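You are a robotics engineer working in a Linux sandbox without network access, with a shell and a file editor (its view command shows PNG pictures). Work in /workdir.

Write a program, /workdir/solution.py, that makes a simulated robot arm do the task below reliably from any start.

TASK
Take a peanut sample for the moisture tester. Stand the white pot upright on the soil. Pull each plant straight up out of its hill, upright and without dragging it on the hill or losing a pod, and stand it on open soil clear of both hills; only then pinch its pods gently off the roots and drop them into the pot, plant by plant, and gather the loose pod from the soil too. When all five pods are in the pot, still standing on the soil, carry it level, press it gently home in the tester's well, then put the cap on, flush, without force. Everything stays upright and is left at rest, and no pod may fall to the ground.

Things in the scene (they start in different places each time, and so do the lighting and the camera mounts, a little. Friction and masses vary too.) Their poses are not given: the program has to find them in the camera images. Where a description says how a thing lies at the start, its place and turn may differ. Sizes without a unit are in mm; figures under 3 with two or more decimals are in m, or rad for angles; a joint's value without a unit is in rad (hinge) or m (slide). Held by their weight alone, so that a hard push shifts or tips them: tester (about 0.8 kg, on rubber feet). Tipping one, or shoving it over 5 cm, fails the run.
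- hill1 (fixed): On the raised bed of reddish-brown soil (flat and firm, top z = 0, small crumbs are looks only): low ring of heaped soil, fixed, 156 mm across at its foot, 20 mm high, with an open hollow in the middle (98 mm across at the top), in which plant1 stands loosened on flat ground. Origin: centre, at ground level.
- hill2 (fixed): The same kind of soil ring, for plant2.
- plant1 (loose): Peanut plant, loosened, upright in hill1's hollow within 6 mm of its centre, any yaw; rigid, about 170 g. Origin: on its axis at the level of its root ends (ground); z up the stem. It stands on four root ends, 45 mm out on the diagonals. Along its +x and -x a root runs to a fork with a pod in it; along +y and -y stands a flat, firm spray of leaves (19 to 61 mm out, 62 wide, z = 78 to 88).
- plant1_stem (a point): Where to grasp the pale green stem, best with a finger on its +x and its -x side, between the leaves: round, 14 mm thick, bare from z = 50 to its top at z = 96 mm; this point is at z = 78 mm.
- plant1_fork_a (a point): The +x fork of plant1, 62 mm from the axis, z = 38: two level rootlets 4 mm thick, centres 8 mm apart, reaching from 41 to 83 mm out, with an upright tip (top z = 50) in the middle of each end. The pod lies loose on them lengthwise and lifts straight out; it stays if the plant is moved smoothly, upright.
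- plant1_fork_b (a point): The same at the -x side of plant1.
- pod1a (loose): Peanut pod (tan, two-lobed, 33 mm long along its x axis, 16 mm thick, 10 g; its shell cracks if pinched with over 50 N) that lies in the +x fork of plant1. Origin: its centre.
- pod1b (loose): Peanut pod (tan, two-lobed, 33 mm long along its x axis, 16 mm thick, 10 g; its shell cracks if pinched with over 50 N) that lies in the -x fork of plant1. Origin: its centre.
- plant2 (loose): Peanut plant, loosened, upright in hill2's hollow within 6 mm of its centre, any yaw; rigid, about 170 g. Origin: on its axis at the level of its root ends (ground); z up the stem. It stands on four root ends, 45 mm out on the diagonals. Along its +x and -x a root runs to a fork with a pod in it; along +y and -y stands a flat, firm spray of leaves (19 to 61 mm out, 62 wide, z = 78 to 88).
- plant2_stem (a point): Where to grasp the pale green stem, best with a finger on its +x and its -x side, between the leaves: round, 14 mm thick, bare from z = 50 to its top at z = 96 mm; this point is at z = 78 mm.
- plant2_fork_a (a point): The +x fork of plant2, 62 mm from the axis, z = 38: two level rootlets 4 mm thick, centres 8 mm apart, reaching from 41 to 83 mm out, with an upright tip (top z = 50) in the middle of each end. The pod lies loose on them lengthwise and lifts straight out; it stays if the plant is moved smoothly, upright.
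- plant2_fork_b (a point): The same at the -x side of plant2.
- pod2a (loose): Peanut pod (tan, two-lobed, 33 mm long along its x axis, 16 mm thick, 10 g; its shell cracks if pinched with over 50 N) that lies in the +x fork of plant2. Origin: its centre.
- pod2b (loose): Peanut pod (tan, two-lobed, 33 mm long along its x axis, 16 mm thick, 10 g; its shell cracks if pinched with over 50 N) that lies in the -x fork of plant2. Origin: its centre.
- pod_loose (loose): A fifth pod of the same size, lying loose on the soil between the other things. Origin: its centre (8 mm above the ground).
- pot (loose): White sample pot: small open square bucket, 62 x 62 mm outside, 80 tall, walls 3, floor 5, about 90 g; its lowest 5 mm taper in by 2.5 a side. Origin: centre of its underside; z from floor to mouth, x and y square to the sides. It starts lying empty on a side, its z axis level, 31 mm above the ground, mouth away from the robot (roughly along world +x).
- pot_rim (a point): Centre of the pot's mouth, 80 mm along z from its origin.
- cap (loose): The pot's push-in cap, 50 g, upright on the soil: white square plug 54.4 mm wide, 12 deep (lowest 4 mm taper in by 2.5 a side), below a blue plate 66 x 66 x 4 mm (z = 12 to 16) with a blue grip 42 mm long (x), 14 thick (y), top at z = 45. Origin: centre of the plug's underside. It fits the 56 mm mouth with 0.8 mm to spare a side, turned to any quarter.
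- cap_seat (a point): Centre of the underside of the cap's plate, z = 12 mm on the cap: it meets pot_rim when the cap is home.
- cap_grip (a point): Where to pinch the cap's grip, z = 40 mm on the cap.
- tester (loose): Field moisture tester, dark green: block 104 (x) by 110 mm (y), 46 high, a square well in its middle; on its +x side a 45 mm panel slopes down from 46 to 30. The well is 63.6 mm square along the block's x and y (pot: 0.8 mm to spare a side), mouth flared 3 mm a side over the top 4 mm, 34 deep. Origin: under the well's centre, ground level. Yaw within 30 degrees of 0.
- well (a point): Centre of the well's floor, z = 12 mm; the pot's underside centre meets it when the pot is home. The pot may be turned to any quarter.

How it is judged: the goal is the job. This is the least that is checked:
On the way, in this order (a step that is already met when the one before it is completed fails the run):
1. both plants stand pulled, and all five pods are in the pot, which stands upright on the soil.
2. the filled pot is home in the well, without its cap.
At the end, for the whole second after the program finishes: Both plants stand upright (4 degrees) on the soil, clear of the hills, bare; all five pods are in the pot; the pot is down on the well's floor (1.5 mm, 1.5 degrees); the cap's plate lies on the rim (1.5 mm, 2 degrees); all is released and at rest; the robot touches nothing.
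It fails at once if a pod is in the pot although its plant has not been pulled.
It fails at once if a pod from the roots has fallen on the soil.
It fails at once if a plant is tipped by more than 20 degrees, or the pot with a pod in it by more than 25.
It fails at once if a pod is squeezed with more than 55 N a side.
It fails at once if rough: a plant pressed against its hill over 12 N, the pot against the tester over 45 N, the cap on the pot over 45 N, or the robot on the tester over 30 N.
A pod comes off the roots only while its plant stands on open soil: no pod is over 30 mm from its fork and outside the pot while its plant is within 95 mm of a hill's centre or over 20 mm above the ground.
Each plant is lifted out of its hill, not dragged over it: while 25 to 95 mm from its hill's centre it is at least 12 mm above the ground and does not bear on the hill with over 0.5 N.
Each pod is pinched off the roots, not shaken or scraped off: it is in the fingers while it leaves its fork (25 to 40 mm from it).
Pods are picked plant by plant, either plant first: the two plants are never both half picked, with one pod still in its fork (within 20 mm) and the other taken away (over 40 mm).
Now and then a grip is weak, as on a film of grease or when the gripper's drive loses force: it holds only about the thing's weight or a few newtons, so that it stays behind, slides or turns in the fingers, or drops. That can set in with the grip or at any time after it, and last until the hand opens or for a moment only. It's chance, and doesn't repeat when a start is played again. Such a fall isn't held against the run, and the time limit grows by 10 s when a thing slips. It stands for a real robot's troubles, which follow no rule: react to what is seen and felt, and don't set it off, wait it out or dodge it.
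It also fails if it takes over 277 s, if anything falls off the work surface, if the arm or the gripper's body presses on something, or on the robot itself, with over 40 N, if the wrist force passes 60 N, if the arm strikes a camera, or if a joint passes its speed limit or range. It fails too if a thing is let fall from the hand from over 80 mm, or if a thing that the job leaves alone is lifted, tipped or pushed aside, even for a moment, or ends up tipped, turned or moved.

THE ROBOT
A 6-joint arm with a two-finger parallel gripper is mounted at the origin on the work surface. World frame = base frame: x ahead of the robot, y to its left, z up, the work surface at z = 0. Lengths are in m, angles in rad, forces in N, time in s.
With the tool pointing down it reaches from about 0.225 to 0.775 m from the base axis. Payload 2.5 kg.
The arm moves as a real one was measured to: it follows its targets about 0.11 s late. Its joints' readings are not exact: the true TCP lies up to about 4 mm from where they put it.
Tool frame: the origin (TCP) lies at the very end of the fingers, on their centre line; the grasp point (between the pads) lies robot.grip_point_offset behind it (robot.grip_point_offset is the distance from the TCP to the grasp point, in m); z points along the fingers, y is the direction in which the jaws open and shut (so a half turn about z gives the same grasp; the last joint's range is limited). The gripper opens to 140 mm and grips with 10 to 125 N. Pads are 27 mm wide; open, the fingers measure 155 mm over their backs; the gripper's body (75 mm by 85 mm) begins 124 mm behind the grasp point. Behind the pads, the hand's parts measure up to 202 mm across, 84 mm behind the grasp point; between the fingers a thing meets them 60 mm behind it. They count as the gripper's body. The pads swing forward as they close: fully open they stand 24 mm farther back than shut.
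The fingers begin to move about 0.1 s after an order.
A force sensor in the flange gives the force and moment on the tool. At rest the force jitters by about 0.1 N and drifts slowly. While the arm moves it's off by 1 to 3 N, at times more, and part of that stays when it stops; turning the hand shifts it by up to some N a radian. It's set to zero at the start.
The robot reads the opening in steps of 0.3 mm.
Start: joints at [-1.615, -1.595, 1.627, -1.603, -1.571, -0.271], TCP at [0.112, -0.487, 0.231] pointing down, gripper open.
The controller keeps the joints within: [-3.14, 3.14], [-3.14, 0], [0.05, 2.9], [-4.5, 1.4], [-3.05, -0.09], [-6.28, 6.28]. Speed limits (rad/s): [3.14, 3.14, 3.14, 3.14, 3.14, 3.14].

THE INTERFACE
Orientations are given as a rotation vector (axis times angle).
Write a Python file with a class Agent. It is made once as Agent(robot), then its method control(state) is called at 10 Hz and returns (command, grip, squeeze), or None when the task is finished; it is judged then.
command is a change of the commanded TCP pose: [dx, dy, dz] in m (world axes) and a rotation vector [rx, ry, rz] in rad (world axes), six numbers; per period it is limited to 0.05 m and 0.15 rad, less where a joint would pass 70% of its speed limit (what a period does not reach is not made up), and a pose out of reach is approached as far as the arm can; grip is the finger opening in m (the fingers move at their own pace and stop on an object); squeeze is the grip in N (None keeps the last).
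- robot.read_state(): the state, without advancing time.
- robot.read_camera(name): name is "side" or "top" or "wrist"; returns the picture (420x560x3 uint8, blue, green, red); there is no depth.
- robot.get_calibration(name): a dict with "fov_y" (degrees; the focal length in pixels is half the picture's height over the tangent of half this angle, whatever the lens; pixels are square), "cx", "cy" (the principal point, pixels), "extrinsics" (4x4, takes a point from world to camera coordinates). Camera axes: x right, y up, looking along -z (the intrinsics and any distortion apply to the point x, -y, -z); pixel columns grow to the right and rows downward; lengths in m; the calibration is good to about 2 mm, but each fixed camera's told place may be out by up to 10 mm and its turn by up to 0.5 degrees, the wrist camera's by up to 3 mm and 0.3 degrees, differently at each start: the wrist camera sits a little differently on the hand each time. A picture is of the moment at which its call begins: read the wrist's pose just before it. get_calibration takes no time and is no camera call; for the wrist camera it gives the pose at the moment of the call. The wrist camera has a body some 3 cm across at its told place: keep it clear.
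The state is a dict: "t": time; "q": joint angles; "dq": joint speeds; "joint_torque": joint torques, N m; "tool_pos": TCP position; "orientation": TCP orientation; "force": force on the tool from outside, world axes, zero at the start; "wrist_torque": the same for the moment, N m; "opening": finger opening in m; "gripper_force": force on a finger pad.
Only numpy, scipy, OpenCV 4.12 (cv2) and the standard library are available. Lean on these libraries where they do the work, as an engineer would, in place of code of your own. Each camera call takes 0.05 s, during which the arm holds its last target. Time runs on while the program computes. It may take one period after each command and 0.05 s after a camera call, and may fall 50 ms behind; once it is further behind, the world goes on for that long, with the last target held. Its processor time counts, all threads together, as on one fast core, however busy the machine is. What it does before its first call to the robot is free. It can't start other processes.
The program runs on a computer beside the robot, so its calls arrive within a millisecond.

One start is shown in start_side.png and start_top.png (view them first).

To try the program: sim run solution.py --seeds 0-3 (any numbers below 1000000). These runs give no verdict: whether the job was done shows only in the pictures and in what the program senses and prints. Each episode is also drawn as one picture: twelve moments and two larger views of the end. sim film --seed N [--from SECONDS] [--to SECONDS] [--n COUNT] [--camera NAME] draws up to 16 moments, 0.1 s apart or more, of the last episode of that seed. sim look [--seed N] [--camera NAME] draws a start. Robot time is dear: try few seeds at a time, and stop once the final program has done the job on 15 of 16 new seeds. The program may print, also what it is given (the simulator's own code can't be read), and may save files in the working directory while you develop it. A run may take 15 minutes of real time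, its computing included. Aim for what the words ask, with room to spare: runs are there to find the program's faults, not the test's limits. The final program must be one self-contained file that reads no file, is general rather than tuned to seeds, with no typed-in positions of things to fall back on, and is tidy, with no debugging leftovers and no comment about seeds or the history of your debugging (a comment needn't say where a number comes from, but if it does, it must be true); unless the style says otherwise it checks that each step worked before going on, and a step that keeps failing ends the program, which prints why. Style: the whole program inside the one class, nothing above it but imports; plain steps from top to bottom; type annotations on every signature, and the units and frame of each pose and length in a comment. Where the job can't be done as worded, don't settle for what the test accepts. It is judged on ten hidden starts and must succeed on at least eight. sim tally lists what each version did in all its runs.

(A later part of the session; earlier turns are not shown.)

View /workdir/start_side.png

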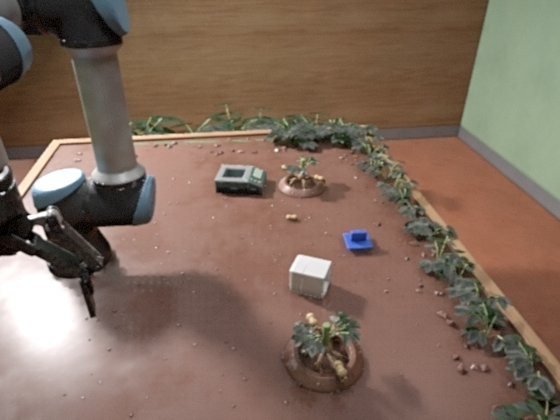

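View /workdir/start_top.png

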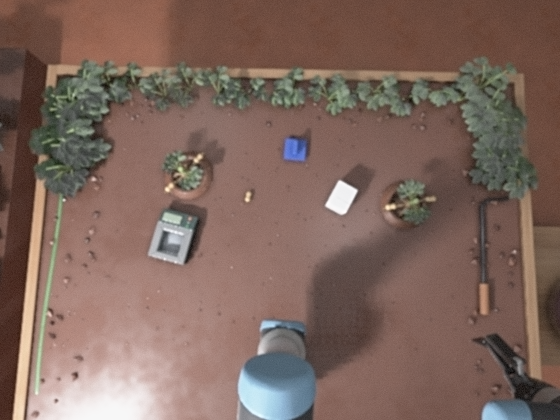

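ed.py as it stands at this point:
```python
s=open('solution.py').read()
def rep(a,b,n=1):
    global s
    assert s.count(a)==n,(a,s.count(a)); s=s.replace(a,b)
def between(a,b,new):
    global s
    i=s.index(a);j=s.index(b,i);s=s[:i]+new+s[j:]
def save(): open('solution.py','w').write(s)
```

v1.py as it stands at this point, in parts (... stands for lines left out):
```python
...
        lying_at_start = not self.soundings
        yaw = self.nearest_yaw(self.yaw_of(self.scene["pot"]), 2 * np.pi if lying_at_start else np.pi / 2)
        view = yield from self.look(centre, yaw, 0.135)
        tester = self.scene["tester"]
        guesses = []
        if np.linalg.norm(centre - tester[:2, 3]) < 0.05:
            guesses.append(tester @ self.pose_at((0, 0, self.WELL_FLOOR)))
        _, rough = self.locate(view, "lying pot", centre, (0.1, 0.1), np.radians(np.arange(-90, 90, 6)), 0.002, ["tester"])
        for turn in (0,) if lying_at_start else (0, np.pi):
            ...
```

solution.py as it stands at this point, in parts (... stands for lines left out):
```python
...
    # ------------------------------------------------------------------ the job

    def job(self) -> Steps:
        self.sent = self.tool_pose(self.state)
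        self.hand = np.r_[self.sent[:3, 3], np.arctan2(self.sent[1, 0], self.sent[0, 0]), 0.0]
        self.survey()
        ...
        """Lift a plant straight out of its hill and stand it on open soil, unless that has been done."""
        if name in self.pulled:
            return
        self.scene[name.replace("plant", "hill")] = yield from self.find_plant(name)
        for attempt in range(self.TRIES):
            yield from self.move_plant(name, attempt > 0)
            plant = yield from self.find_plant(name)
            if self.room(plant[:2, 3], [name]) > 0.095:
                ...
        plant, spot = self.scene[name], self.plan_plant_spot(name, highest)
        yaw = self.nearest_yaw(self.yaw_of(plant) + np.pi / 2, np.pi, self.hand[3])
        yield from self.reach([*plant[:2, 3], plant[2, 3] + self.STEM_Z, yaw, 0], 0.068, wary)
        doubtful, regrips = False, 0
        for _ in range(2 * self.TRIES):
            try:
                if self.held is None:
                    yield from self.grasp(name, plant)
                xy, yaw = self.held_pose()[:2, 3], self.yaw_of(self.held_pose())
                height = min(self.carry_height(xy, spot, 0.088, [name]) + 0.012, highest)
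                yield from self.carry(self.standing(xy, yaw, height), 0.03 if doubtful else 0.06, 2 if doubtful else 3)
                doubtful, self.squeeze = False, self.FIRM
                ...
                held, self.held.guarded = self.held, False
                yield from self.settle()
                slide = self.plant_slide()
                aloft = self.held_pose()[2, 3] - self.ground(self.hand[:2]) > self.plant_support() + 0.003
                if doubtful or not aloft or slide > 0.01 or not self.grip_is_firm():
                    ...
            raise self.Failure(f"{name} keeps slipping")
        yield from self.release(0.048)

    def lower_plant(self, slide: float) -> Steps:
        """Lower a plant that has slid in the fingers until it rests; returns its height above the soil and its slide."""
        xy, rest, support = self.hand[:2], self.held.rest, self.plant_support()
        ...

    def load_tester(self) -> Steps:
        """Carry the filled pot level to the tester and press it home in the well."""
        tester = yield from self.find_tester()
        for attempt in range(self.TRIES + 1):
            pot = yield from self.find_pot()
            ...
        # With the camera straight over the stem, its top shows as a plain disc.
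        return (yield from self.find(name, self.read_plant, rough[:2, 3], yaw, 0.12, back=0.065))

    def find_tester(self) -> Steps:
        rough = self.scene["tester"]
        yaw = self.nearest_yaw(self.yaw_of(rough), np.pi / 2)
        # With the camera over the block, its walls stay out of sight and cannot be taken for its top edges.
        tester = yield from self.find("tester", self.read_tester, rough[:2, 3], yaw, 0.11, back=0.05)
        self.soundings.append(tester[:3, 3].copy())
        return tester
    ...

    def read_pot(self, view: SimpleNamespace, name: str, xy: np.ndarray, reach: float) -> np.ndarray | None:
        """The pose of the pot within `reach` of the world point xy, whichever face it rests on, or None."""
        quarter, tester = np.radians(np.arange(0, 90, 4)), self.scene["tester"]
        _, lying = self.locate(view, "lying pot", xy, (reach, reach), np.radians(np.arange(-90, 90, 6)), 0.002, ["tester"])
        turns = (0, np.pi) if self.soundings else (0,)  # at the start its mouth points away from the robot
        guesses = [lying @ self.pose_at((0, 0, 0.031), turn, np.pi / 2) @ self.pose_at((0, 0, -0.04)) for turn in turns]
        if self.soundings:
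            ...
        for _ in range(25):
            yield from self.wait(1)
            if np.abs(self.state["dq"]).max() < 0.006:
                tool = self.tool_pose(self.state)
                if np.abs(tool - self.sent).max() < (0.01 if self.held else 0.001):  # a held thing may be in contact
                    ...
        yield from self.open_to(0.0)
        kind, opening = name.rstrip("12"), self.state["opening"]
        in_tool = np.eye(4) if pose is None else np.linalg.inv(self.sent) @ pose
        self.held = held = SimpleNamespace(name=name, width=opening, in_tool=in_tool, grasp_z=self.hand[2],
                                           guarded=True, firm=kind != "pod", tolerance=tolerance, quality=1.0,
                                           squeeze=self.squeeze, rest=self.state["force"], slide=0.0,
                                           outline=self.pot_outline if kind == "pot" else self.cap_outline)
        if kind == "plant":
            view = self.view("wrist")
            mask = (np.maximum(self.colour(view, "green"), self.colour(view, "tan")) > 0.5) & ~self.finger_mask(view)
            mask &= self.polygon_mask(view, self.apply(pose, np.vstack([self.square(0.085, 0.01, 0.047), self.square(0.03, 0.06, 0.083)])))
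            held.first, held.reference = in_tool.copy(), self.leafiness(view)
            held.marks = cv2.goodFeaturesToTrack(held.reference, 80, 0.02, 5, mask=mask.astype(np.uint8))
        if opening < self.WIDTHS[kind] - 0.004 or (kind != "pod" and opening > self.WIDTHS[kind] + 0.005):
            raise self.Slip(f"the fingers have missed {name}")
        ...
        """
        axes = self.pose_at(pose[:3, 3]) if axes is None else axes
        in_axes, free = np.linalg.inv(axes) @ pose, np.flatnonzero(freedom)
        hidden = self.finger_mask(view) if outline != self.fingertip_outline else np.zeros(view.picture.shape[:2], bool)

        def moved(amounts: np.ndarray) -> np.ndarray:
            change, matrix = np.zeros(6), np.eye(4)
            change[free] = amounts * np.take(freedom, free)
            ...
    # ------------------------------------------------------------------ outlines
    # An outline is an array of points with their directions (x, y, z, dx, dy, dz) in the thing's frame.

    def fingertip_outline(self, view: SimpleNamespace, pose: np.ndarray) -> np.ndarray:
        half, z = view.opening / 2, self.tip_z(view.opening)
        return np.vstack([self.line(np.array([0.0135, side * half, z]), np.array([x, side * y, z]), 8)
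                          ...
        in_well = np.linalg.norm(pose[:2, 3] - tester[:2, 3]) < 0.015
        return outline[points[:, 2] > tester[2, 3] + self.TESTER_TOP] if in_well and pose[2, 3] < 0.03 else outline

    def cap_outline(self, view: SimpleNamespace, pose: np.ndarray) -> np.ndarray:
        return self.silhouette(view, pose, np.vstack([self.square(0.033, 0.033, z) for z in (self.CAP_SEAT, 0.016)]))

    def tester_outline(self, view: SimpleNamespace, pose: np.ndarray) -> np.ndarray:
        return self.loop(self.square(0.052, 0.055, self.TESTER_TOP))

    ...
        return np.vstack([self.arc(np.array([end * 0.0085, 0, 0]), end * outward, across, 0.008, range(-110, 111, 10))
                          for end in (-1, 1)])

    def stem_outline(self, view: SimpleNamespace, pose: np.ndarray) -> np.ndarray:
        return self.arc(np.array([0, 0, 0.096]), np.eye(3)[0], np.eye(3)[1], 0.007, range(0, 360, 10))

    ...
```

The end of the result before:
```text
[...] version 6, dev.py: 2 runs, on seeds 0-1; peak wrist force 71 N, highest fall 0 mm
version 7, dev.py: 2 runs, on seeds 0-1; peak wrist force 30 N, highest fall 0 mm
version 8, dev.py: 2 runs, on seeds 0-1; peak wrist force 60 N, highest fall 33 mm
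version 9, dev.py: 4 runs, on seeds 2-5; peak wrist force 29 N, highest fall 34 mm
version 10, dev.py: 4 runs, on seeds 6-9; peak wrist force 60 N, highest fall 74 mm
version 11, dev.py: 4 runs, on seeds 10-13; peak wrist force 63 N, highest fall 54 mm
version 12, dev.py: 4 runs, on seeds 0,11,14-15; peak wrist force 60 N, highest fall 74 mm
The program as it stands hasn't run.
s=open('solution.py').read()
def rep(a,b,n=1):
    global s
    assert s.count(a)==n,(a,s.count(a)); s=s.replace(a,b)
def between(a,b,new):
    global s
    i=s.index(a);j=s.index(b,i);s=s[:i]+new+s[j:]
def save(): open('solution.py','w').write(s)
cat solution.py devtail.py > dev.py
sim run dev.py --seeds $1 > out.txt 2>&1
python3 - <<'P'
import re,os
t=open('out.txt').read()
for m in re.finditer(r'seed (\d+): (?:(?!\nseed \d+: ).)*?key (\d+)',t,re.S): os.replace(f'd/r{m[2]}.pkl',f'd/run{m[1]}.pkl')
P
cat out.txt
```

```bash
cd /workdir && tail -8 solution.py; awk 'length>120{print FILENAME": "FNR": "length": "$0}' solution.py; python3 -m pyflakes solution.py 2>&1 | head; python3 - <<'P'
import ast
t=ast.parse(open('solution.py').read())
for f in ast.walk(t):
    if isinstance(f,ast.FunctionDef):
        if not ast.get_docstring(f): print('nodoc',f.name)
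        names={n.id for n in ast.walk(f) if isinstance(n,ast.Name)}
        u=[a.arg for a in f.args.args if a.arg not in names and a.arg!='self']
        if u: print('unused',f.name,u)
P
```

```text
    @staticmethod
    def bearing(start: np.ndarray, end: np.ndarray) -> float:
        """The heading from one world point (x, y) to another."""
        return float(np.arctan2(end[1] - start[1], end[0] - start[0]))

    @staticmethod
    def apply(pose: np.ndarray, points: np.ndarray) -> np.ndarray:
        return points @ pose[:3, :3].T + pose[:3, 3]
solution.py: 227: 121:         """Lower a plant that has slid in the fingers until it rests; returns its height above the soil and its slide."""
solution.py: 384: 126:             if np.linalg.norm(cap[:2, 3] - seat[:2, 3]) < 0.003 and abs(cap[2, 3] - seat[2, 3]) < 0.004 and cap[2, 2] > 0.999:
solution.py: 391: 132:             yield from self.reach(self.hand_at(cap @ self.pose_at((0, 0, 0.022), np.pi * turns, 0, np.pi)), 0.04, cap[2, 2] < 0.999)
solution.py: 514: 125:         return (yield from self.find("cap", self.read_cap, rough[:2, 3], self.nearest_yaw(self.yaw_of(rough), np.pi / 2), z))
solution.py: 538: 123:         _, lying = self.locate(view, "lying pot", xy, (reach, reach), np.radians(np.arange(-90, 90, 6)), 0.002, ["tester"])
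solution.py: 550: 125:             inside, rim = (self.brightness(view, self.apply(pot, self.loop(self.square(half, half, self.POT_HEIGHT))[:, :3]))
solution.py: 553: 129:                 return self.fit(view, self.pot_outline, pot @ self.pose_at((0, 0, self.POT_HEIGHT), 0, np.pi), self.ON_GROUND)[0]
solution.py: 560: 122:         likeness, rough = self.locate(view, "plant", stem[:2, 3], (0.004, 0.004), np.radians(np.arange(0, 180, 2)), 0.002)
solution.py: 577: 128:         scores, guesses = zip(*(self.locate(view, "cap", xy, (reach, reach), yaws, 0.002, height=height) for height in heights))
solution.py: 596: 125:         pod, quality = self.fit(view, self.pod_outline, rough @ self.pose_at((0, 0, 0.008)), self.AT_KNOWN_HEIGHT, (4, 2, 2))
solution.py: 601: 139:         taken = self.finger_mask(view) | self.polygon_mask(view, self.apply(self.scene["pot"], self.square(0.028, 0.028, self.POT_HEIGHT)))
solution.py: 604: 125:             taken |= self.polygon_mask(view, self.apply(self.fork(plant, side), self.square(0.02 + doubt, 0.009 + doubt, 0)))
solution.py: 630: 135:         yaw = self.nearest_yaw(np.arctan2(pot[1, 2], pot[0, 2]), 2 * np.pi) if lying else self.nearest_yaw(self.yaw_of(pot), np.pi / 2)
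solution.py: 678: 121:         ways = ((0.036, 0), (0.026, 0), (0.036, 0.5), (0.036, -0.5), (0.042, np.pi / 2))  # opening, turn from its length
solution.py: 719: 121:     def hand_fits(self, hands: Iterable[np.ndarray], opening: float, skip: Sequence[str], margin: float = 0.004) -> bool:
solution.py: 726: 121:             balls += [(x, side * (half + 0.004), z, 0.005) for x in (-0.009, 0, 0.009) for z in (-0.004, -0.025, -0.045)]
solution.py: 730: 121:         wrists = np.array([np.linalg.norm(self.apply(pose, np.array([0, 0, -self.WRIST_LENGTH]))[:2]) for pose in poses])
solution.py: 850: 128:     def feel_down(self, z: float, pace: float, rest: np.ndarray | None = None, limit: float = 3.0, give: bool = False) -> Steps:
solution.py: 875: 126:             if abs(self.state["opening"] - opening) < 0.0005 or (period > 1 and abs(self.state["opening"] - before) < 0.0004):
solution.py: 894: 139:             mask &= self.polygon_mask(view, self.apply(pose, np.vstack([self.square(0.085, 0.01, 0.047), self.square(0.03, 0.06, 0.083)])))
solution.py: 927: 129:         marks = cv2.calcOpticalFlowPyrLK(held.reference, self.leafiness(view), held.marks, None, winSize=(21, 21), maxLevel=2)[0]
solution.py: 1011: 121:     def locate(self, view: SimpleNamespace, look: str, centre: Sequence[float], reach: Sequence[float], yaws: np.ndarray,
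solution.py: 1020: 134:         axes = [middle + cell * np.arange(-int(half / cell) - pad, int(half / cell) + pad + 1) for middle, half in zip(centre, reach)]
solution.py: 1026: 126:             seen = cv2.remap(self.colour(view, colour), self.project(view, points).astype(np.float32), None, cv2.INTER_LINEAR)
solution.py: 1050: 123:         profiles = np.mean([cv2.remap(view.ycc, (lines + shift * along[:, None]).astype(np.float32), None, cv2.INTER_CUBIC)
solution.py: 1082: 126:             points = points[~np.pad(hidden, 1, constant_values=True)[np.clip(rows + 1, 0, 421), np.clip(columns + 1, 0, 561)]]
solution.py: 1086: 122:             amounts = least_squares(misses, amounts, loss="soft_l1" if span > 2 else "cauchy", f_scale=0.4, max_nfev=10).x
solution.py: 1120: 128:         corners = [self.square(0.0285, 0.0285, 0), self.square(0.031, 0.031, 0.005), self.square(0.031, 0.031, self.POT_HEIGHT)]
solution.py: 1148: 127:         return np.vstack([self.line(corners[start], corners[end], max(int(np.linalg.norm(pixels[end] - pixels[start]) / 3), 2))
solution.py: 1160: 126:     def arc(centre: np.ndarray, first: np.ndarray, second: np.ndarray, radius: float, degrees: Iterable[float]) -> np.ndarray:
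nodoc __init__
nodoc control
nodoc say
nodoc job
nodoc find_pot
nodoc find_plant
nodoc find_tester
nodoc find_cap
unused read_pot ['name']
unused read_plant ['reach']
unused read_tester ['reach']
unused read_cap ['name']
nodoc grip_is_firm
nodoc wait
nodoc held_pose
nodoc fingertip_outline
unused fingertip_outline ['pose']
nodoc pot_outline
nodoc cap_outline
nodoc tester_outline
unused tester_outline ['view', 'pose']
nodoc stem_outline
unused stem_outline ['view', 'pose']
nodoc loop
nodoc line
nodoc square
nodoc pose_at
nodoc pose_of
nodoc tool_pose
nodoc apply
nodoc moved
nodoc misses
```

```bash
cd /workdir && cp solution.py v2.py && cat > tidy.py <<'P'
from ed import *
# move_plant split
between('''                xy, yaw = self.held_pose()[:2, 3], self.yaw_of(self.held_pose())
                height = min(''','''    def lower_plant(''','''                yield from self.carry_plant(spot, highest)
                break
            except self.Slip as slip:
                self.say(str(slip))
                regrips = yield from self.recover_plant(regrips)
                if regrips is None:
                    break
        else:
            raise self.Failure(f"{name} keeps slipping")
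        yield from self.release(0.048)

    def carry_plant(self, spot: np.ndarray, highest: float) -> Steps:
        """Lift the held plant straight up, carry it to the world point `spot` (x, y) and set it down."""
        held = self.held
        xy, yaw = self.held_pose()[:2, 3], self.yaw_of(self.held_pose())
        height = min(self.carry_height(xy, spot, 0.088, [held.name]) + 0.012, highest)
        speed, watch_every = (0.03, 2) if held.doubtful else (0.06, 3)
        yield from self.carry(self.standing(xy, yaw, height), speed, watch_every)
        held.doubtful, self.squeeze = False, self.FIRM
        if np.linalg.norm(spot - xy) > 0.02:
            # It travels along the jaws' axis: should it slide down onto the hill, the pads keep it upright.
            yaw = self.nearest_yaw(self.bearing(xy, spot), np.pi, yaw)
            yield from self.carry(self.standing(xy, yaw, height), 0.06, 6)
        yield from self.carry(self.standing(spot, yaw, height), 0.12, 3)
        # Its forks end up across the way to the pot, so that no pod has to pass over the leaves.
        yaw = self.nearest_yaw(self.bearing(spot, self.scene["pot"][:2, 3]) + np.pi / 2, np.pi, yaw)
        yield from self.carry(self.standing(spot, yaw, 0.008), 0.06, 6)
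        yield from self.set_down(self.hand_for(self.standing(spot, yaw))[2])

    def recover_plant(self) -> Steps:
        """Secure a plant that has slipped; returns whether it can be carried on, or else must be let go."""
        held, self.held.guarded = self.held, False
        yield from self.settle()
        slide = self.plant_slide()
        aloft = self.held_pose()[2, 3] - self.ground(self.hand[:2]) > self.plant_support() + 0.003
        if held.doubtful or not aloft or slide > 0.01 or not self.grip_is_firm():
            height, slide = yield from self.lower_plant(slide)
            if height < 0.005 or slide > 0.028 or self.state["opening"] < 0.008:
                return False
            # It rests on the hill: the jaws open only a crack, so that it cannot tip, and close lightly.
            held.regrips += 1
            self.squeeze = held.squeeze = self.LIGHT
            yield from self.open_to(self.state["opening"] + 0.001 + 0.001 * held.regrips)
            yield from self.open_to(0.0)
            slide = self.plant_slide()
        held.slide, held.guarded, held.doubtful = slide, True, True  # the next lift will tell whether it holds
        return True

''')
rep('''                regrips = yield from self.recover_plant(regrips)
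                if regrips is None:
''','''                if not (yield from self.recover_plant()):
''')
rep('''        doubtful, regrips = False, 0
''','')
rep('''        self.held = held = SimpleNamespace(name=name, width=opening, in_tool=in_tool, grasp_z=self.hand[2],
                                           guarded=True, firm=kind != "pod", tolerance=tolerance, quality=1.0,
                                           squeeze=self.squeeze, rest=self.state["force"], slide=0.0,
                                           outline=self.pot_outline if kind == "pot" else self.cap_outline)
''','''        self.held = held = SimpleNamespace(
            name=name, width=opening, squeeze=self.squeeze, tolerance=tolerance,
            in_tool=in_tool,  # its pose in the tool frame
            grasp_z=self.hand[2],  # world TCP height at which it was gripped
            guarded=True,  # whether each period checks for slips
            firm=kind != "pod",  # whether a weak pad force counts as a slip
            rest=self.state["force"],  # the force reading without contact, world axes
            outline=self.pot_outline if kind == "pot" else self.cap_outline, quality=1.0,  # for the pot and the cap
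            slide=0.0, doubtful=False, regrips=0)  # for a plant
''')
rep('''"""Lower a plant that has slid in the fingers until it rests; returns its height above the soil and its slide."""''','''"""Lower a plant that has slid in the fingers until it rests; returns its height and its slide."""''')
rep('''            if np.linalg.norm(cap[:2, 3] - seat[:2, 3]) < 0.003 and abs(cap[2, 3] - seat[2, 3]) < 0.004 and cap[2, 2] > 0.999:
''','''            level, off = cap[2, 2] > 0.999, cap[:3, 3] - seat[:3, 3]
            if level and np.linalg.norm(off[:2]) < 0.003 and abs(off[2]) < 0.004:
''')
rep('''            yield from self.reach(self.hand_at(cap @ self.pose_at((0, 0, 0.022), np.pi * turns, 0, np.pi)), 0.04, cap[2, 2] < 0.999)
''','''            hand = self.hand_at(cap @ self.pose_at((0, 0, 0.022), np.pi * turns, 0, np.pi))
            yield from self.reach(hand, 0.04, not level)
''')
rep('''        return (yield from self.find("cap", self.read_cap, rough[:2, 3], self.nearest_yaw(self.yaw_of(rough), np.pi / 2), z))
''','''        yaw = self.nearest_yaw(self.yaw_of(rough), np.pi / 2)
        return (yield from self.find("cap", self.read_cap, rough[:2, 3], yaw, z))
''')
rep('''        quarter, tester = np.radians(np.arange(0, 90, 4)), self.scene["tester"]
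        _, lying = self.locate(view, "lying pot", xy, (reach, reach), np.radians(np.arange(-90, 90, 6)), 0.002, ["tester"])
''','''        tester = self.scene["tester"]
        quarter, half_turn = np.radians(np.arange(0, 90, 4)), np.radians(np.arange(-90, 90, 6))
        _, lying = self.locate(view, "lying pot", xy, (reach, reach), half_turn, 0.002, ["tester"])
''')
rep('''            inside, rim = (self.brightness(view, self.apply(pot, self.loop(self.square(half, half, self.POT_HEIGHT))[:, :3]))
                           for half in (0.02, 0.0295))
''','''            loops = [self.loop(self.square(half, half, self.POT_HEIGHT)) for half in (0.02, 0.0295)]
            inside, rim = (self.brightness(view, self.apply(pot, loop[:, :3])) for loop in loops)
''')
rep('''                return self.fit(view, self.pot_outline, pot @ self.pose_at((0, 0, self.POT_HEIGHT), 0, np.pi), self.ON_GROUND)[0]
''','''                inverted = pot @ self.pose_at((0, 0, self.POT_HEIGHT), 0, np.pi)
                return self.fit(view, self.pot_outline, inverted, self.ON_GROUND)[0]
''')
rep('''        likeness, rough = self.locate(view, "plant", stem[:2, 3], (0.004, 0.004), np.radians(np.arange(0, 180, 2)), 0.002)
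''','''        yaws = np.radians(np.arange(0, 180, 2))
        likeness, rough = self.locate(view, "plant", stem[:2, 3], (0.004, 0.004), yaws, 0.002)
''')
rep('''        scores, guesses = zip(*(self.locate(view, "cap", xy, (reach, reach), yaws, 0.002, height=height) for height in heights))
''','''        scores, guesses = zip(*(self.locate(view, "cap", xy, (reach, reach), yaws, 0.002, height=height)
                                for height in heights))
''')
rep('''        pod, quality = self.fit(view, self.pod_outline, rough @ self.pose_at((0, 0, 0.008)), self.AT_KNOWN_HEIGHT, (4, 2, 2))
''','''        centre = rough @ self.pose_at((0, 0, 0.008))
        pod, quality = self.fit(view, self.pod_outline, centre, self.AT_KNOWN_HEIGHT, (4, 2, 2))
''')
rep('''        taken = self.finger_mask(view) | self.polygon_mask(view, self.apply(self.scene["pot"], self.square(0.028, 0.028, self.POT_HEIGHT)))
''','''        mouth = self.apply(self.scene["pot"], self.square(0.028, 0.028, self.POT_HEIGHT))
        taken = self.finger_mask(view) | self.polygon_mask(view, mouth)
''')
rep('''            taken |= self.polygon_mask(view, self.apply(self.fork(plant, side), self.square(0.02 + doubt, 0.009 + doubt, 0)))
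''','''            corners = self.square(0.02 + doubt, 0.009 + doubt, 0)
            taken |= self.polygon_mask(view, self.apply(self.fork(plant, side), corners))
''')
rep('''        yaw = self.nearest_yaw(np.arctan2(pot[1, 2], pot[0, 2]), 2 * np.pi) if lying else self.nearest_yaw(self.yaw_of(pot), np.pi / 2)
''','''        if lying:
            yaw = self.nearest_yaw(np.arctan2(pot[1, 2], pot[0, 2]), 2 * np.pi)
        else:
            yaw = self.nearest_yaw(self.yaw_of(pot), np.pi / 2)
''')
rep('''        ways = ((0.036, 0), (0.026, 0), (0.036, 0.5), (0.036, -0.5), (0.042, np.pi / 2))  # opening, turn from its length
''','''        # Each way is an opening and a turn of the hand from the pod's length.
        ways = ((0.036, 0), (0.026, 0), (0.036, 0.5), (0.036, -0.5), (0.042, np.pi / 2))
''')
rep('''    def hand_fits(self, hands: Iterable[np.ndarray], opening: float, skip: Sequence[str], margin: float = 0.004) -> bool:
''','''    def hand_fits(self, hands: Iterable[np.ndarray], opening: float, skip: Sequence[str],
                  margin: float = 0.004) -> bool:
''')
rep('''            balls += [(x, side * (half + 0.004), z, 0.005) for x in (-0.009, 0, 0.009) for z in (-0.004, -0.025, -0.045)]
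''','''            balls += [(x, side * (half + 0.004), z, 0.005)
                      for x in (-0.009, 0, 0.009) for z in (-0.004, -0.025, -0.045)]
''')
rep('''        wrists = np.array([np.linalg.norm(self.apply(pose, np.array([0, 0, -self.WRIST_LENGTH]))[:2]) for pose in poses])
''','''        wrists = np.array([np.linalg.norm(pose[:2, 3] - self.WRIST_LENGTH * pose[:2, 2]) for pose in poses])
''')
rep('''limit: float = 3.0, give: bool = False) -> Steps:''','''limit: float = 3.0,
                  give: bool = False) -> Steps:''')
rep('''            if abs(self.state["opening"] - opening) < 0.0005 or (period > 1 and abs(self.state["opening"] - before) < 0.0004):
''','''            now = self.state["opening"]
            if abs(now - opening) < 0.0005 or (period > 1 and abs(now - before) < 0.0004):
''')
rep('''            mask &= self.polygon_mask(view, self.apply(pose, np.vstack([self.square(0.085, 0.01, 0.047), self.square(0.03, 0.06, 0.083)])))
''','''            pods_and_leaves = np.vstack([self.square(0.085, 0.01, 0.047), self.square(0.03, 0.06, 0.083)])
            mask &= self.polygon_mask(view, self.apply(pose, pods_and_leaves))
''')
rep('''held.marks, None, winSize=(21, 21), maxLevel=2)[0]''','''held.marks, None,
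                                         winSize=(21, 21), maxLevel=2)[0]''')
rep('''reach: Sequence[float], yaws: np.ndarray,
               cell: float, avoid: Sequence[str] = (), height: float = 0.0) -> tuple[float, np.ndarray]:''','''reach: Sequence[float],
               yaws: np.ndarray, cell: float, avoid: Sequence[str] = (),
               height: float = 0.0) -> tuple[float, np.ndarray]:''')
rep('''int(half / cell) + pad + 1) for middle, half in zip(centre, reach)]''','''int(half / cell) + pad + 1)
                for middle, half in zip(centre, reach)]''')
rep('''            seen = cv2.remap(self.colour(view, colour), self.project(view, points).astype(np.float32), None, cv2.INTER_LINEAR)
''','''            pixels = self.project(view, points).astype(np.float32)
            seen = cv2.remap(self.colour(view, colour), pixels, None, cv2.INTER_LINEAR)
''')
rep('''        profiles = np.mean([cv2.remap(view.ycc, (lines + shift * along[:, None]).astype(np.float32), None, cv2.INTER_CUBIC)
''','''        profiles = np.mean([cv2.remap(view.ycc, np.float32(lines + shift * along[:, None]), None, cv2.INTER_CUBIC)
''')
rep('''        hidden = self.finger_mask(view) if outline != self.fingertip_outline else np.zeros(view.picture.shape[:2], bool)
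''','''        hidden = self.finger_mask(view) if outline != self.fingertip_outline else np.zeros(view.picture.shape[:2], bool)
        hidden = np.pad(hidden, 1, constant_values=True)  # the frame stands for all that is outside the picture
''')
rep('''            points = points[~np.pad(hidden, 1, constant_values=True)[np.clip(rows + 1, 0, 421), np.clip(columns + 1, 0, 561)]]
''','''            points = points[~hidden.take(np.ravel_multi_index((rows + 1, columns + 1), hidden.shape, mode="clip"))]
''')
rep('''            amounts = least_squares(misses, amounts, loss="soft_l1" if span > 2 else "cauchy", f_scale=0.4, max_nfev=10).x
''','''            loss = "soft_l1" if span > 2 else "cauchy"
            amounts = least_squares(misses, amounts, loss=loss, f_scale=0.4, max_nfev=10).x
''')
rep('''        corners = [self.square(0.0285, 0.0285, 0), self.square(0.031, 0.031, 0.005), self.square(0.031, 0.031, self.POT_HEIGHT)]
''','''        """The pot's silhouette, without the part that the well hides."""
        corners = [self.square(half, half, z) for half, z in ((0.0285, 0), (0.031, 0.005), (0.031, self.POT_HEIGHT))]
''')
rep('''        return np.vstack([self.line(corners[start], corners[end], max(int(np.linalg.norm(pixels[end] - pixels[start]) / 3), 2))
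                          for start, end in zip(hull, np.roll(hull, 1))])
''','''        lengths = np.linalg.norm(pixels[np.roll(hull, 1)] - pixels[hull], axis=1)
        return np.vstack([self.line(corners[start], corners[end], max(int(length / 3), 2))
                          for start, end, length in zip(hull, np.roll(hull, 1), lengths)])
''')
rep('''radius: float, degrees: Iterable[float]) -> np.ndarray:''','''radius: float,
            degrees: Iterable[float]) -> np.ndarray:''')
def doc(sig,text):
    import ed
    i=ed.s.index('def '+sig); j=ed.s.index(':\n',ed.s.index('->',i))+2
    ed.s=ed.s[:j]+'        """'+text+'"""\n'+ed.s[j:]
doc('find_pot(','Look at the pot, lying or standing, and return its pose.')
doc('find_plant(','Look at a plant and return its pose.')
doc('find_tester(','Look at the tester and return its pose.')
doc('find_cap(','Look at the cap, on the soil or on the pot, and return its pose.')
doc('held_pose(','The pose of the held thing once the hand has reached its target.')
doc('fingertip_outline(','Two edges of each fingertip, tool frame.')
doc('cap_outline(',"The silhouette of the cap's plate.")
doc('tester_outline(',"The top edges of the tester's block.")
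doc('stem_outline(',"The rim of the stem's top.")
doc('loop(','The outline of the closed polygon with these corners.')
doc('line(','The outline of a straight edge, with `count` points between its ends.')
doc('square(',"The corners of a level rectangle about a thing's z axis, in its frame.")
doc('pose_at(','A 4x4 matrix from a position and turns about z, the new y and the new x.')
doc('pose_of(','The TCP pose of a hand.')
doc('tool_pose(','The TCP pose that a state reports.')
doc('apply(',"Points (..., 3) taken from a pose's own frame to the frame that it is given in.")
save()
P
python3 tidy.py && awk 'length>120' solution.py; python3 -c "import solution"; diff v2.py solution.py | head -120; cat devtail.py | head -40
```

```text
186d185
<         doubtful, regrips = False, 0
191,203c190
<                 xy, yaw = self.held_pose()[:2, 3], self.yaw_of(self.held_pose())
<                 height = min(self.carry_height(xy, spot, 0.088, [name]) + 0.012, highest)
<                 yield from self.carry(self.standing(xy, yaw, height), 0.03 if doubtful else 0.06, 2 if doubtful else 3)
<                 doubtful, self.squeeze = False, self.FIRM
<                 if np.linalg.norm(spot - xy) > 0.02:
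<                     # It travels along the jaws' axis: should it slide down onto the hill, the pads keep it upright.
<                     yaw = self.nearest_yaw(self.bearing(xy, spot), np.pi, yaw)
<                     yield from self.carry(self.standing(xy, yaw, height), 0.06, 6)
<                 yield from self.carry(self.standing(spot, yaw, height), 0.12, 3)
<                 # Its forks end up across the way to the pot, so that no pod has to pass over the leaves.
<                 yaw = self.nearest_yaw(self.bearing(spot, self.scene["pot"][:2, 3]) + np.pi / 2, np.pi, yaw)
<                 yield from self.carry(self.standing(spot, yaw, 0.008), 0.06, 6)
<                 yield from self.set_down(self.hand_for(self.standing(spot, yaw))[2])
---
>                 yield from self.carry_plant(spot, highest)
207,221c194,195
<                 held, self.held.guarded = self.held, False
<                 yield from self.settle()
<                 slide = self.plant_slide()
<                 aloft = self.held_pose()[2, 3] - self.ground(self.hand[:2]) > self.plant_support() + 0.003
<                 if doubtful or not aloft or slide > 0.01 or not self.grip_is_firm():
<                     height, slide = yield from self.lower_plant(slide)
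<                     if height < 0.005 or slide > 0.028 or self.state["opening"] < 0.008:
<                         break
<                     # It rests on the hill: the jaws open only a crack, so that it cannot tip, and close lightly.
<                     regrips += 1
<                     self.squeeze = held.squeeze = self.LIGHT
<                     yield from self.open_to(self.state["opening"] + 0.001 + 0.001 * regrips)
<                     yield from self.open_to(0.0)
<                     slide = self.plant_slide()
<                 held.slide, held.guarded, doubtful = slide, True, True  # the next lift will tell whether it holds
---
>                 if not (yield from self.recover_plant()):
>                     break
225a200,236
>     def carry_plant(self, spot: np.ndarray, highest: float) -> Steps:
>         """Lift the held plant straight up, carry it to the world point `spot` (x, y) and set it down."""
>         held = self.held
>         xy, yaw = self.held_pose()[:2, 3], self.yaw_of(self.held_pose())
>         height = min(self.carry_height(xy, spot, 0.088, [held.name]) + 0.012, highest)
>         speed, watch_every = (0.03, 2) if held.doubtful else (0.06, 3)
>         yield from self.carry(self.standing(xy, yaw, height), speed, watch_every)
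>         held.doubtful, self.squeeze = False, self.FIRM
>         if np.linalg.norm(spot - xy) > 0.02:
>             # It travels along the jaws' axis: should it slide down onto the hill, the pads keep it upright.
>             yaw = self.nearest_yaw(self.bearing(xy, spot), np.pi, yaw)
>             yield from self.carry(self.standing(xy, yaw, height), 0.06, 6)
>         yield from self.carry(self.standing(spot, yaw, height), 0.12, 3)
>         # Its forks end up across the way to the pot, so that no pod has to pass over the leaves.
>         yaw = self.nearest_yaw(self.bearing(spot, self.scene["pot"][:2, 3]) + np.pi / 2, np.pi, yaw)
>         yield from self.carry(self.standing(spot, yaw, 0.008), 0.06, 6)
>         yield from self.set_down(self.hand_for(self.standing(spot, yaw))[2])
> 
>     def recover_plant(self) -> Steps:
>         """Secure a plant that has slipped; returns whether it can be carried on, or else must be let go."""
>         held, self.held.guarded = self.held, False
>         yield from self.settle()
>         slide = self.plant_slide()
>         aloft = self.held_pose()[2, 3] - self.ground(self.hand[:2]) > self.plant_support() + 0.003
>         if held.doubtful or not aloft or slide > 0.01 or not self.grip_is_firm():
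>             height, slide = yield from self.lower_plant(slide)
>             if height < 0.005 or slide > 0.028 or self.state["opening"] < 0.008:
>                 return False
>             # It rests on the hill: the jaws open only a crack, so that it cannot tip, and close lightly.
>             held.regrips += 1
>             self.squeeze = held.squeeze = self.LIGHT
>             yield from self.open_to(self.state["opening"] + 0.001 + 0.001 * held.regrips)
>             yield from self.open_to(0.0)
>             slide = self.plant_slide()
>         held.slide, held.guarded, held.doubtful = slide, True, True  # the next lift will tell whether it holds
>         return True
> 
227c238
<         """Lower a plant that has slid in the fingers until it rests; returns its height above the soil and its slide."""
---
>         """Lower a plant that has slid in the fingers until it rests; returns its height and its slide."""
384c395,396
<             if np.linalg.norm(cap[:2, 3] - seat[:2, 3]) < 0.003 and abs(cap[2, 3] - seat[2, 3]) < 0.004 and cap[2, 2] > 0.999:
---
>             level, off = cap[2, 2] > 0.999, cap[:3, 3] - seat[:3, 3]
>             if level and np.linalg.norm(off[:2]) < 0.003 and abs(off[2]) < 0.004:
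391c403,404
<             yield from self.reach(self.hand_at(cap @ self.pose_at((0, 0, 0.022), np.pi * turns, 0, np.pi)), 0.04, cap[2, 2] < 0.999)
---
>             hand = self.hand_at(cap @ self.pose_at((0, 0, 0.022), np.pi * turns, 0, np.pi))
>             yield from self.reach(hand, 0.04, not level)
488a502
>         """Look at the pot, lying or standing, and return its pose."""
497a512
>         """Look at a plant and return its pose."""
503a519
>         """Look at the tester and return its pose."""
511a528
>         """Look at the cap, on the soil or on the pot, and return its pose."""
514c531,532
<         return (yield from self.find("cap", self.read_cap, rough[:2, 3], self.nearest_yaw(self.yaw_of(rough), np.pi / 2), z))
---
>         yaw = self.nearest_yaw(self.yaw_of(rough), np.pi / 2)
>         return (yield from self.find("cap", self.read_cap, rough[:2, 3], yaw, z))
537,538c555,557
<         quarter, tester = np.radians(np.arange(0, 90, 4)), self.scene["tester"]
<         _, lying = self.locate(view, "lying pot", xy, (reach, reach), np.radians(np.arange(-90, 90, 6)), 0.002, ["tester"])
---
>         tester = self.scene["tester"]
>         quarter, half_turn = np.radians(np.arange(0, 90, 4)), np.radians(np.arange(-90, 90, 6))
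>         _, lying = self.locate(view, "lying pot", xy, (reach, reach), half_turn, 0.002, ["tester"])
550,551c569,570
<             inside, rim = (self.brightness(view, self.apply(pot, self.loop(self.square(half, half, self.POT_HEIGHT))[:, :3]))
<                            for half in (0.02, 0.0295))
---
>             loops = [self.loop(self.square(half, half, self.POT_HEIGHT)) for half in (0.02, 0.0295)]
>             inside, rim = (self.brightness(view, self.apply(pot, loop[:, :3])) for loop in loops)
553c572,573
<                 return self.fit(view, self.pot_outline, pot @ self.pose_at((0, 0, self.POT_HEIGHT), 0, np.pi), self.ON_GROUND)[0]
---
>                 inverted = pot @ self.pose_at((0, 0, self.POT_HEIGHT), 0, np.pi)
>                 return self.fit(view, self.pot_outline, inverted, self.ON_GROUND)[0]

import pickle, os, time, traceback
np.set_printoptions(precision=1, suppress=True, linewidth=200)
Base = Agent
class Agent(Base):
    def __init__(s, robot):
        super().__init__(robot); s.f=None; s.n=(0,0,0); s.V=[]; s.L=[]; s.T=[]; s.t0=time.time()
    def note(s, x): s.T.append(f"{s.state['t']:6.1f} {x}")
    def say(s, x): super().say(x); s.note('## '+x)
    def control(s, st):
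        s.L.append((st, s.hand.copy(), s.grip, 20))
        try: out = super().control(st)
        except Exception: print(traceback.format_exc()); out = None
        if out is None:
            print('views', len(s.V), 'cam', round(s.cam), 'real', round(time.time()-s.t0))
        s.f = s.f or open(f'/workdir/d/r{s.key}.pkl', 'wb')
        pickle.dump((s.V[s.n[0]:], s.L[s.n[1]:], s.T[s.n[2]:]), s.f); s.f.flush(); s.n = len(s.V), len(s.L), len(s.T)
        return out
    def view(s, c):
        t=time.time(); v = super().view(c); s.cam=getattr(s,'cam',0)+time.time()-t
        if not s.V: s.key = int(abs(v.eye[2,3])*1e7); print('key', s.key)
        v.rec = dict(t=s.state['t'], picture=cv2.imencode('.jpg',v.picture,[1,98,cv2.IMWRITE_JPEG_SAMPLING_FACTOR,cv2.IMWRITE_JPEG_SAMPLING_FACTOR_444])[1], eye=v.eye, tool=v.tool, opening=v.opening, focal=v.focal, centre=v.centre, fits=[], scene={k:p.copy() for k,p in s.scene.items()}, soundings=list(s.soundings))
        s.V.append(v.rec); s.note(f'view {len(s.V)-1}'); return v
    def locate(s, v, look, *a, **k):
        r = super().locate(v, look, *a, **k); s.note(f'   locate {look} {r[0]:.2f} {r[1][:3,3]*1e3} {np.degrees(s.yaw_of(r[1])):.0f}'); return r
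    def fit(s, v, o, pose, fr, *a, **k):
        p, q = super().fit(v, o, pose, fr, *a, **k)
        w = np.linalg.inv(v.tool) @ p if fr == s.IN_FINGERS or o == s.fingertip_outline else p
        s.note(f"   fit {o.__name__[:-8]} q={q:.2f} {'tool' if w is not p else ''} {w[:3,3]*1e3} yaw {np.degrees(s.yaw_of(w)):.1f} z {np.round(w[:3,2]*100,1)}")
        v.rec['fits'].append((s.project(v, s.apply(p, o(v, p)[:, :3])), q, o.__name__, p, pose)); return p, q
    def feel_down(s, z, pace, *a, **k):
        n=len(s.L); r = yield from super().feel_down(z, pace, *a, **k)
        F=np.array([l[0]['force'] for l in s.L[n-1:]]); F-=F[0]
        s.note(f'   feel to {z*1e3:.1f} at {s.hand[2]*1e3:.1f} {r} maxF {np.abs(F).max(0)}'); return r
    def grasp(s, *a, **k):
        yield from super().grasp(*a, **k); s.note(f"   grasp {a[0]} {s.state['opening']*1e3:.1f} F {s.state['gripper_force']:.1f}")
    def plant_slide(s, *a):
        r = super().plant_slide(*a); s.note(f'   slide {r*1e3:.1f} z {s.hand[2]*1e3:.1f}'); return r
```

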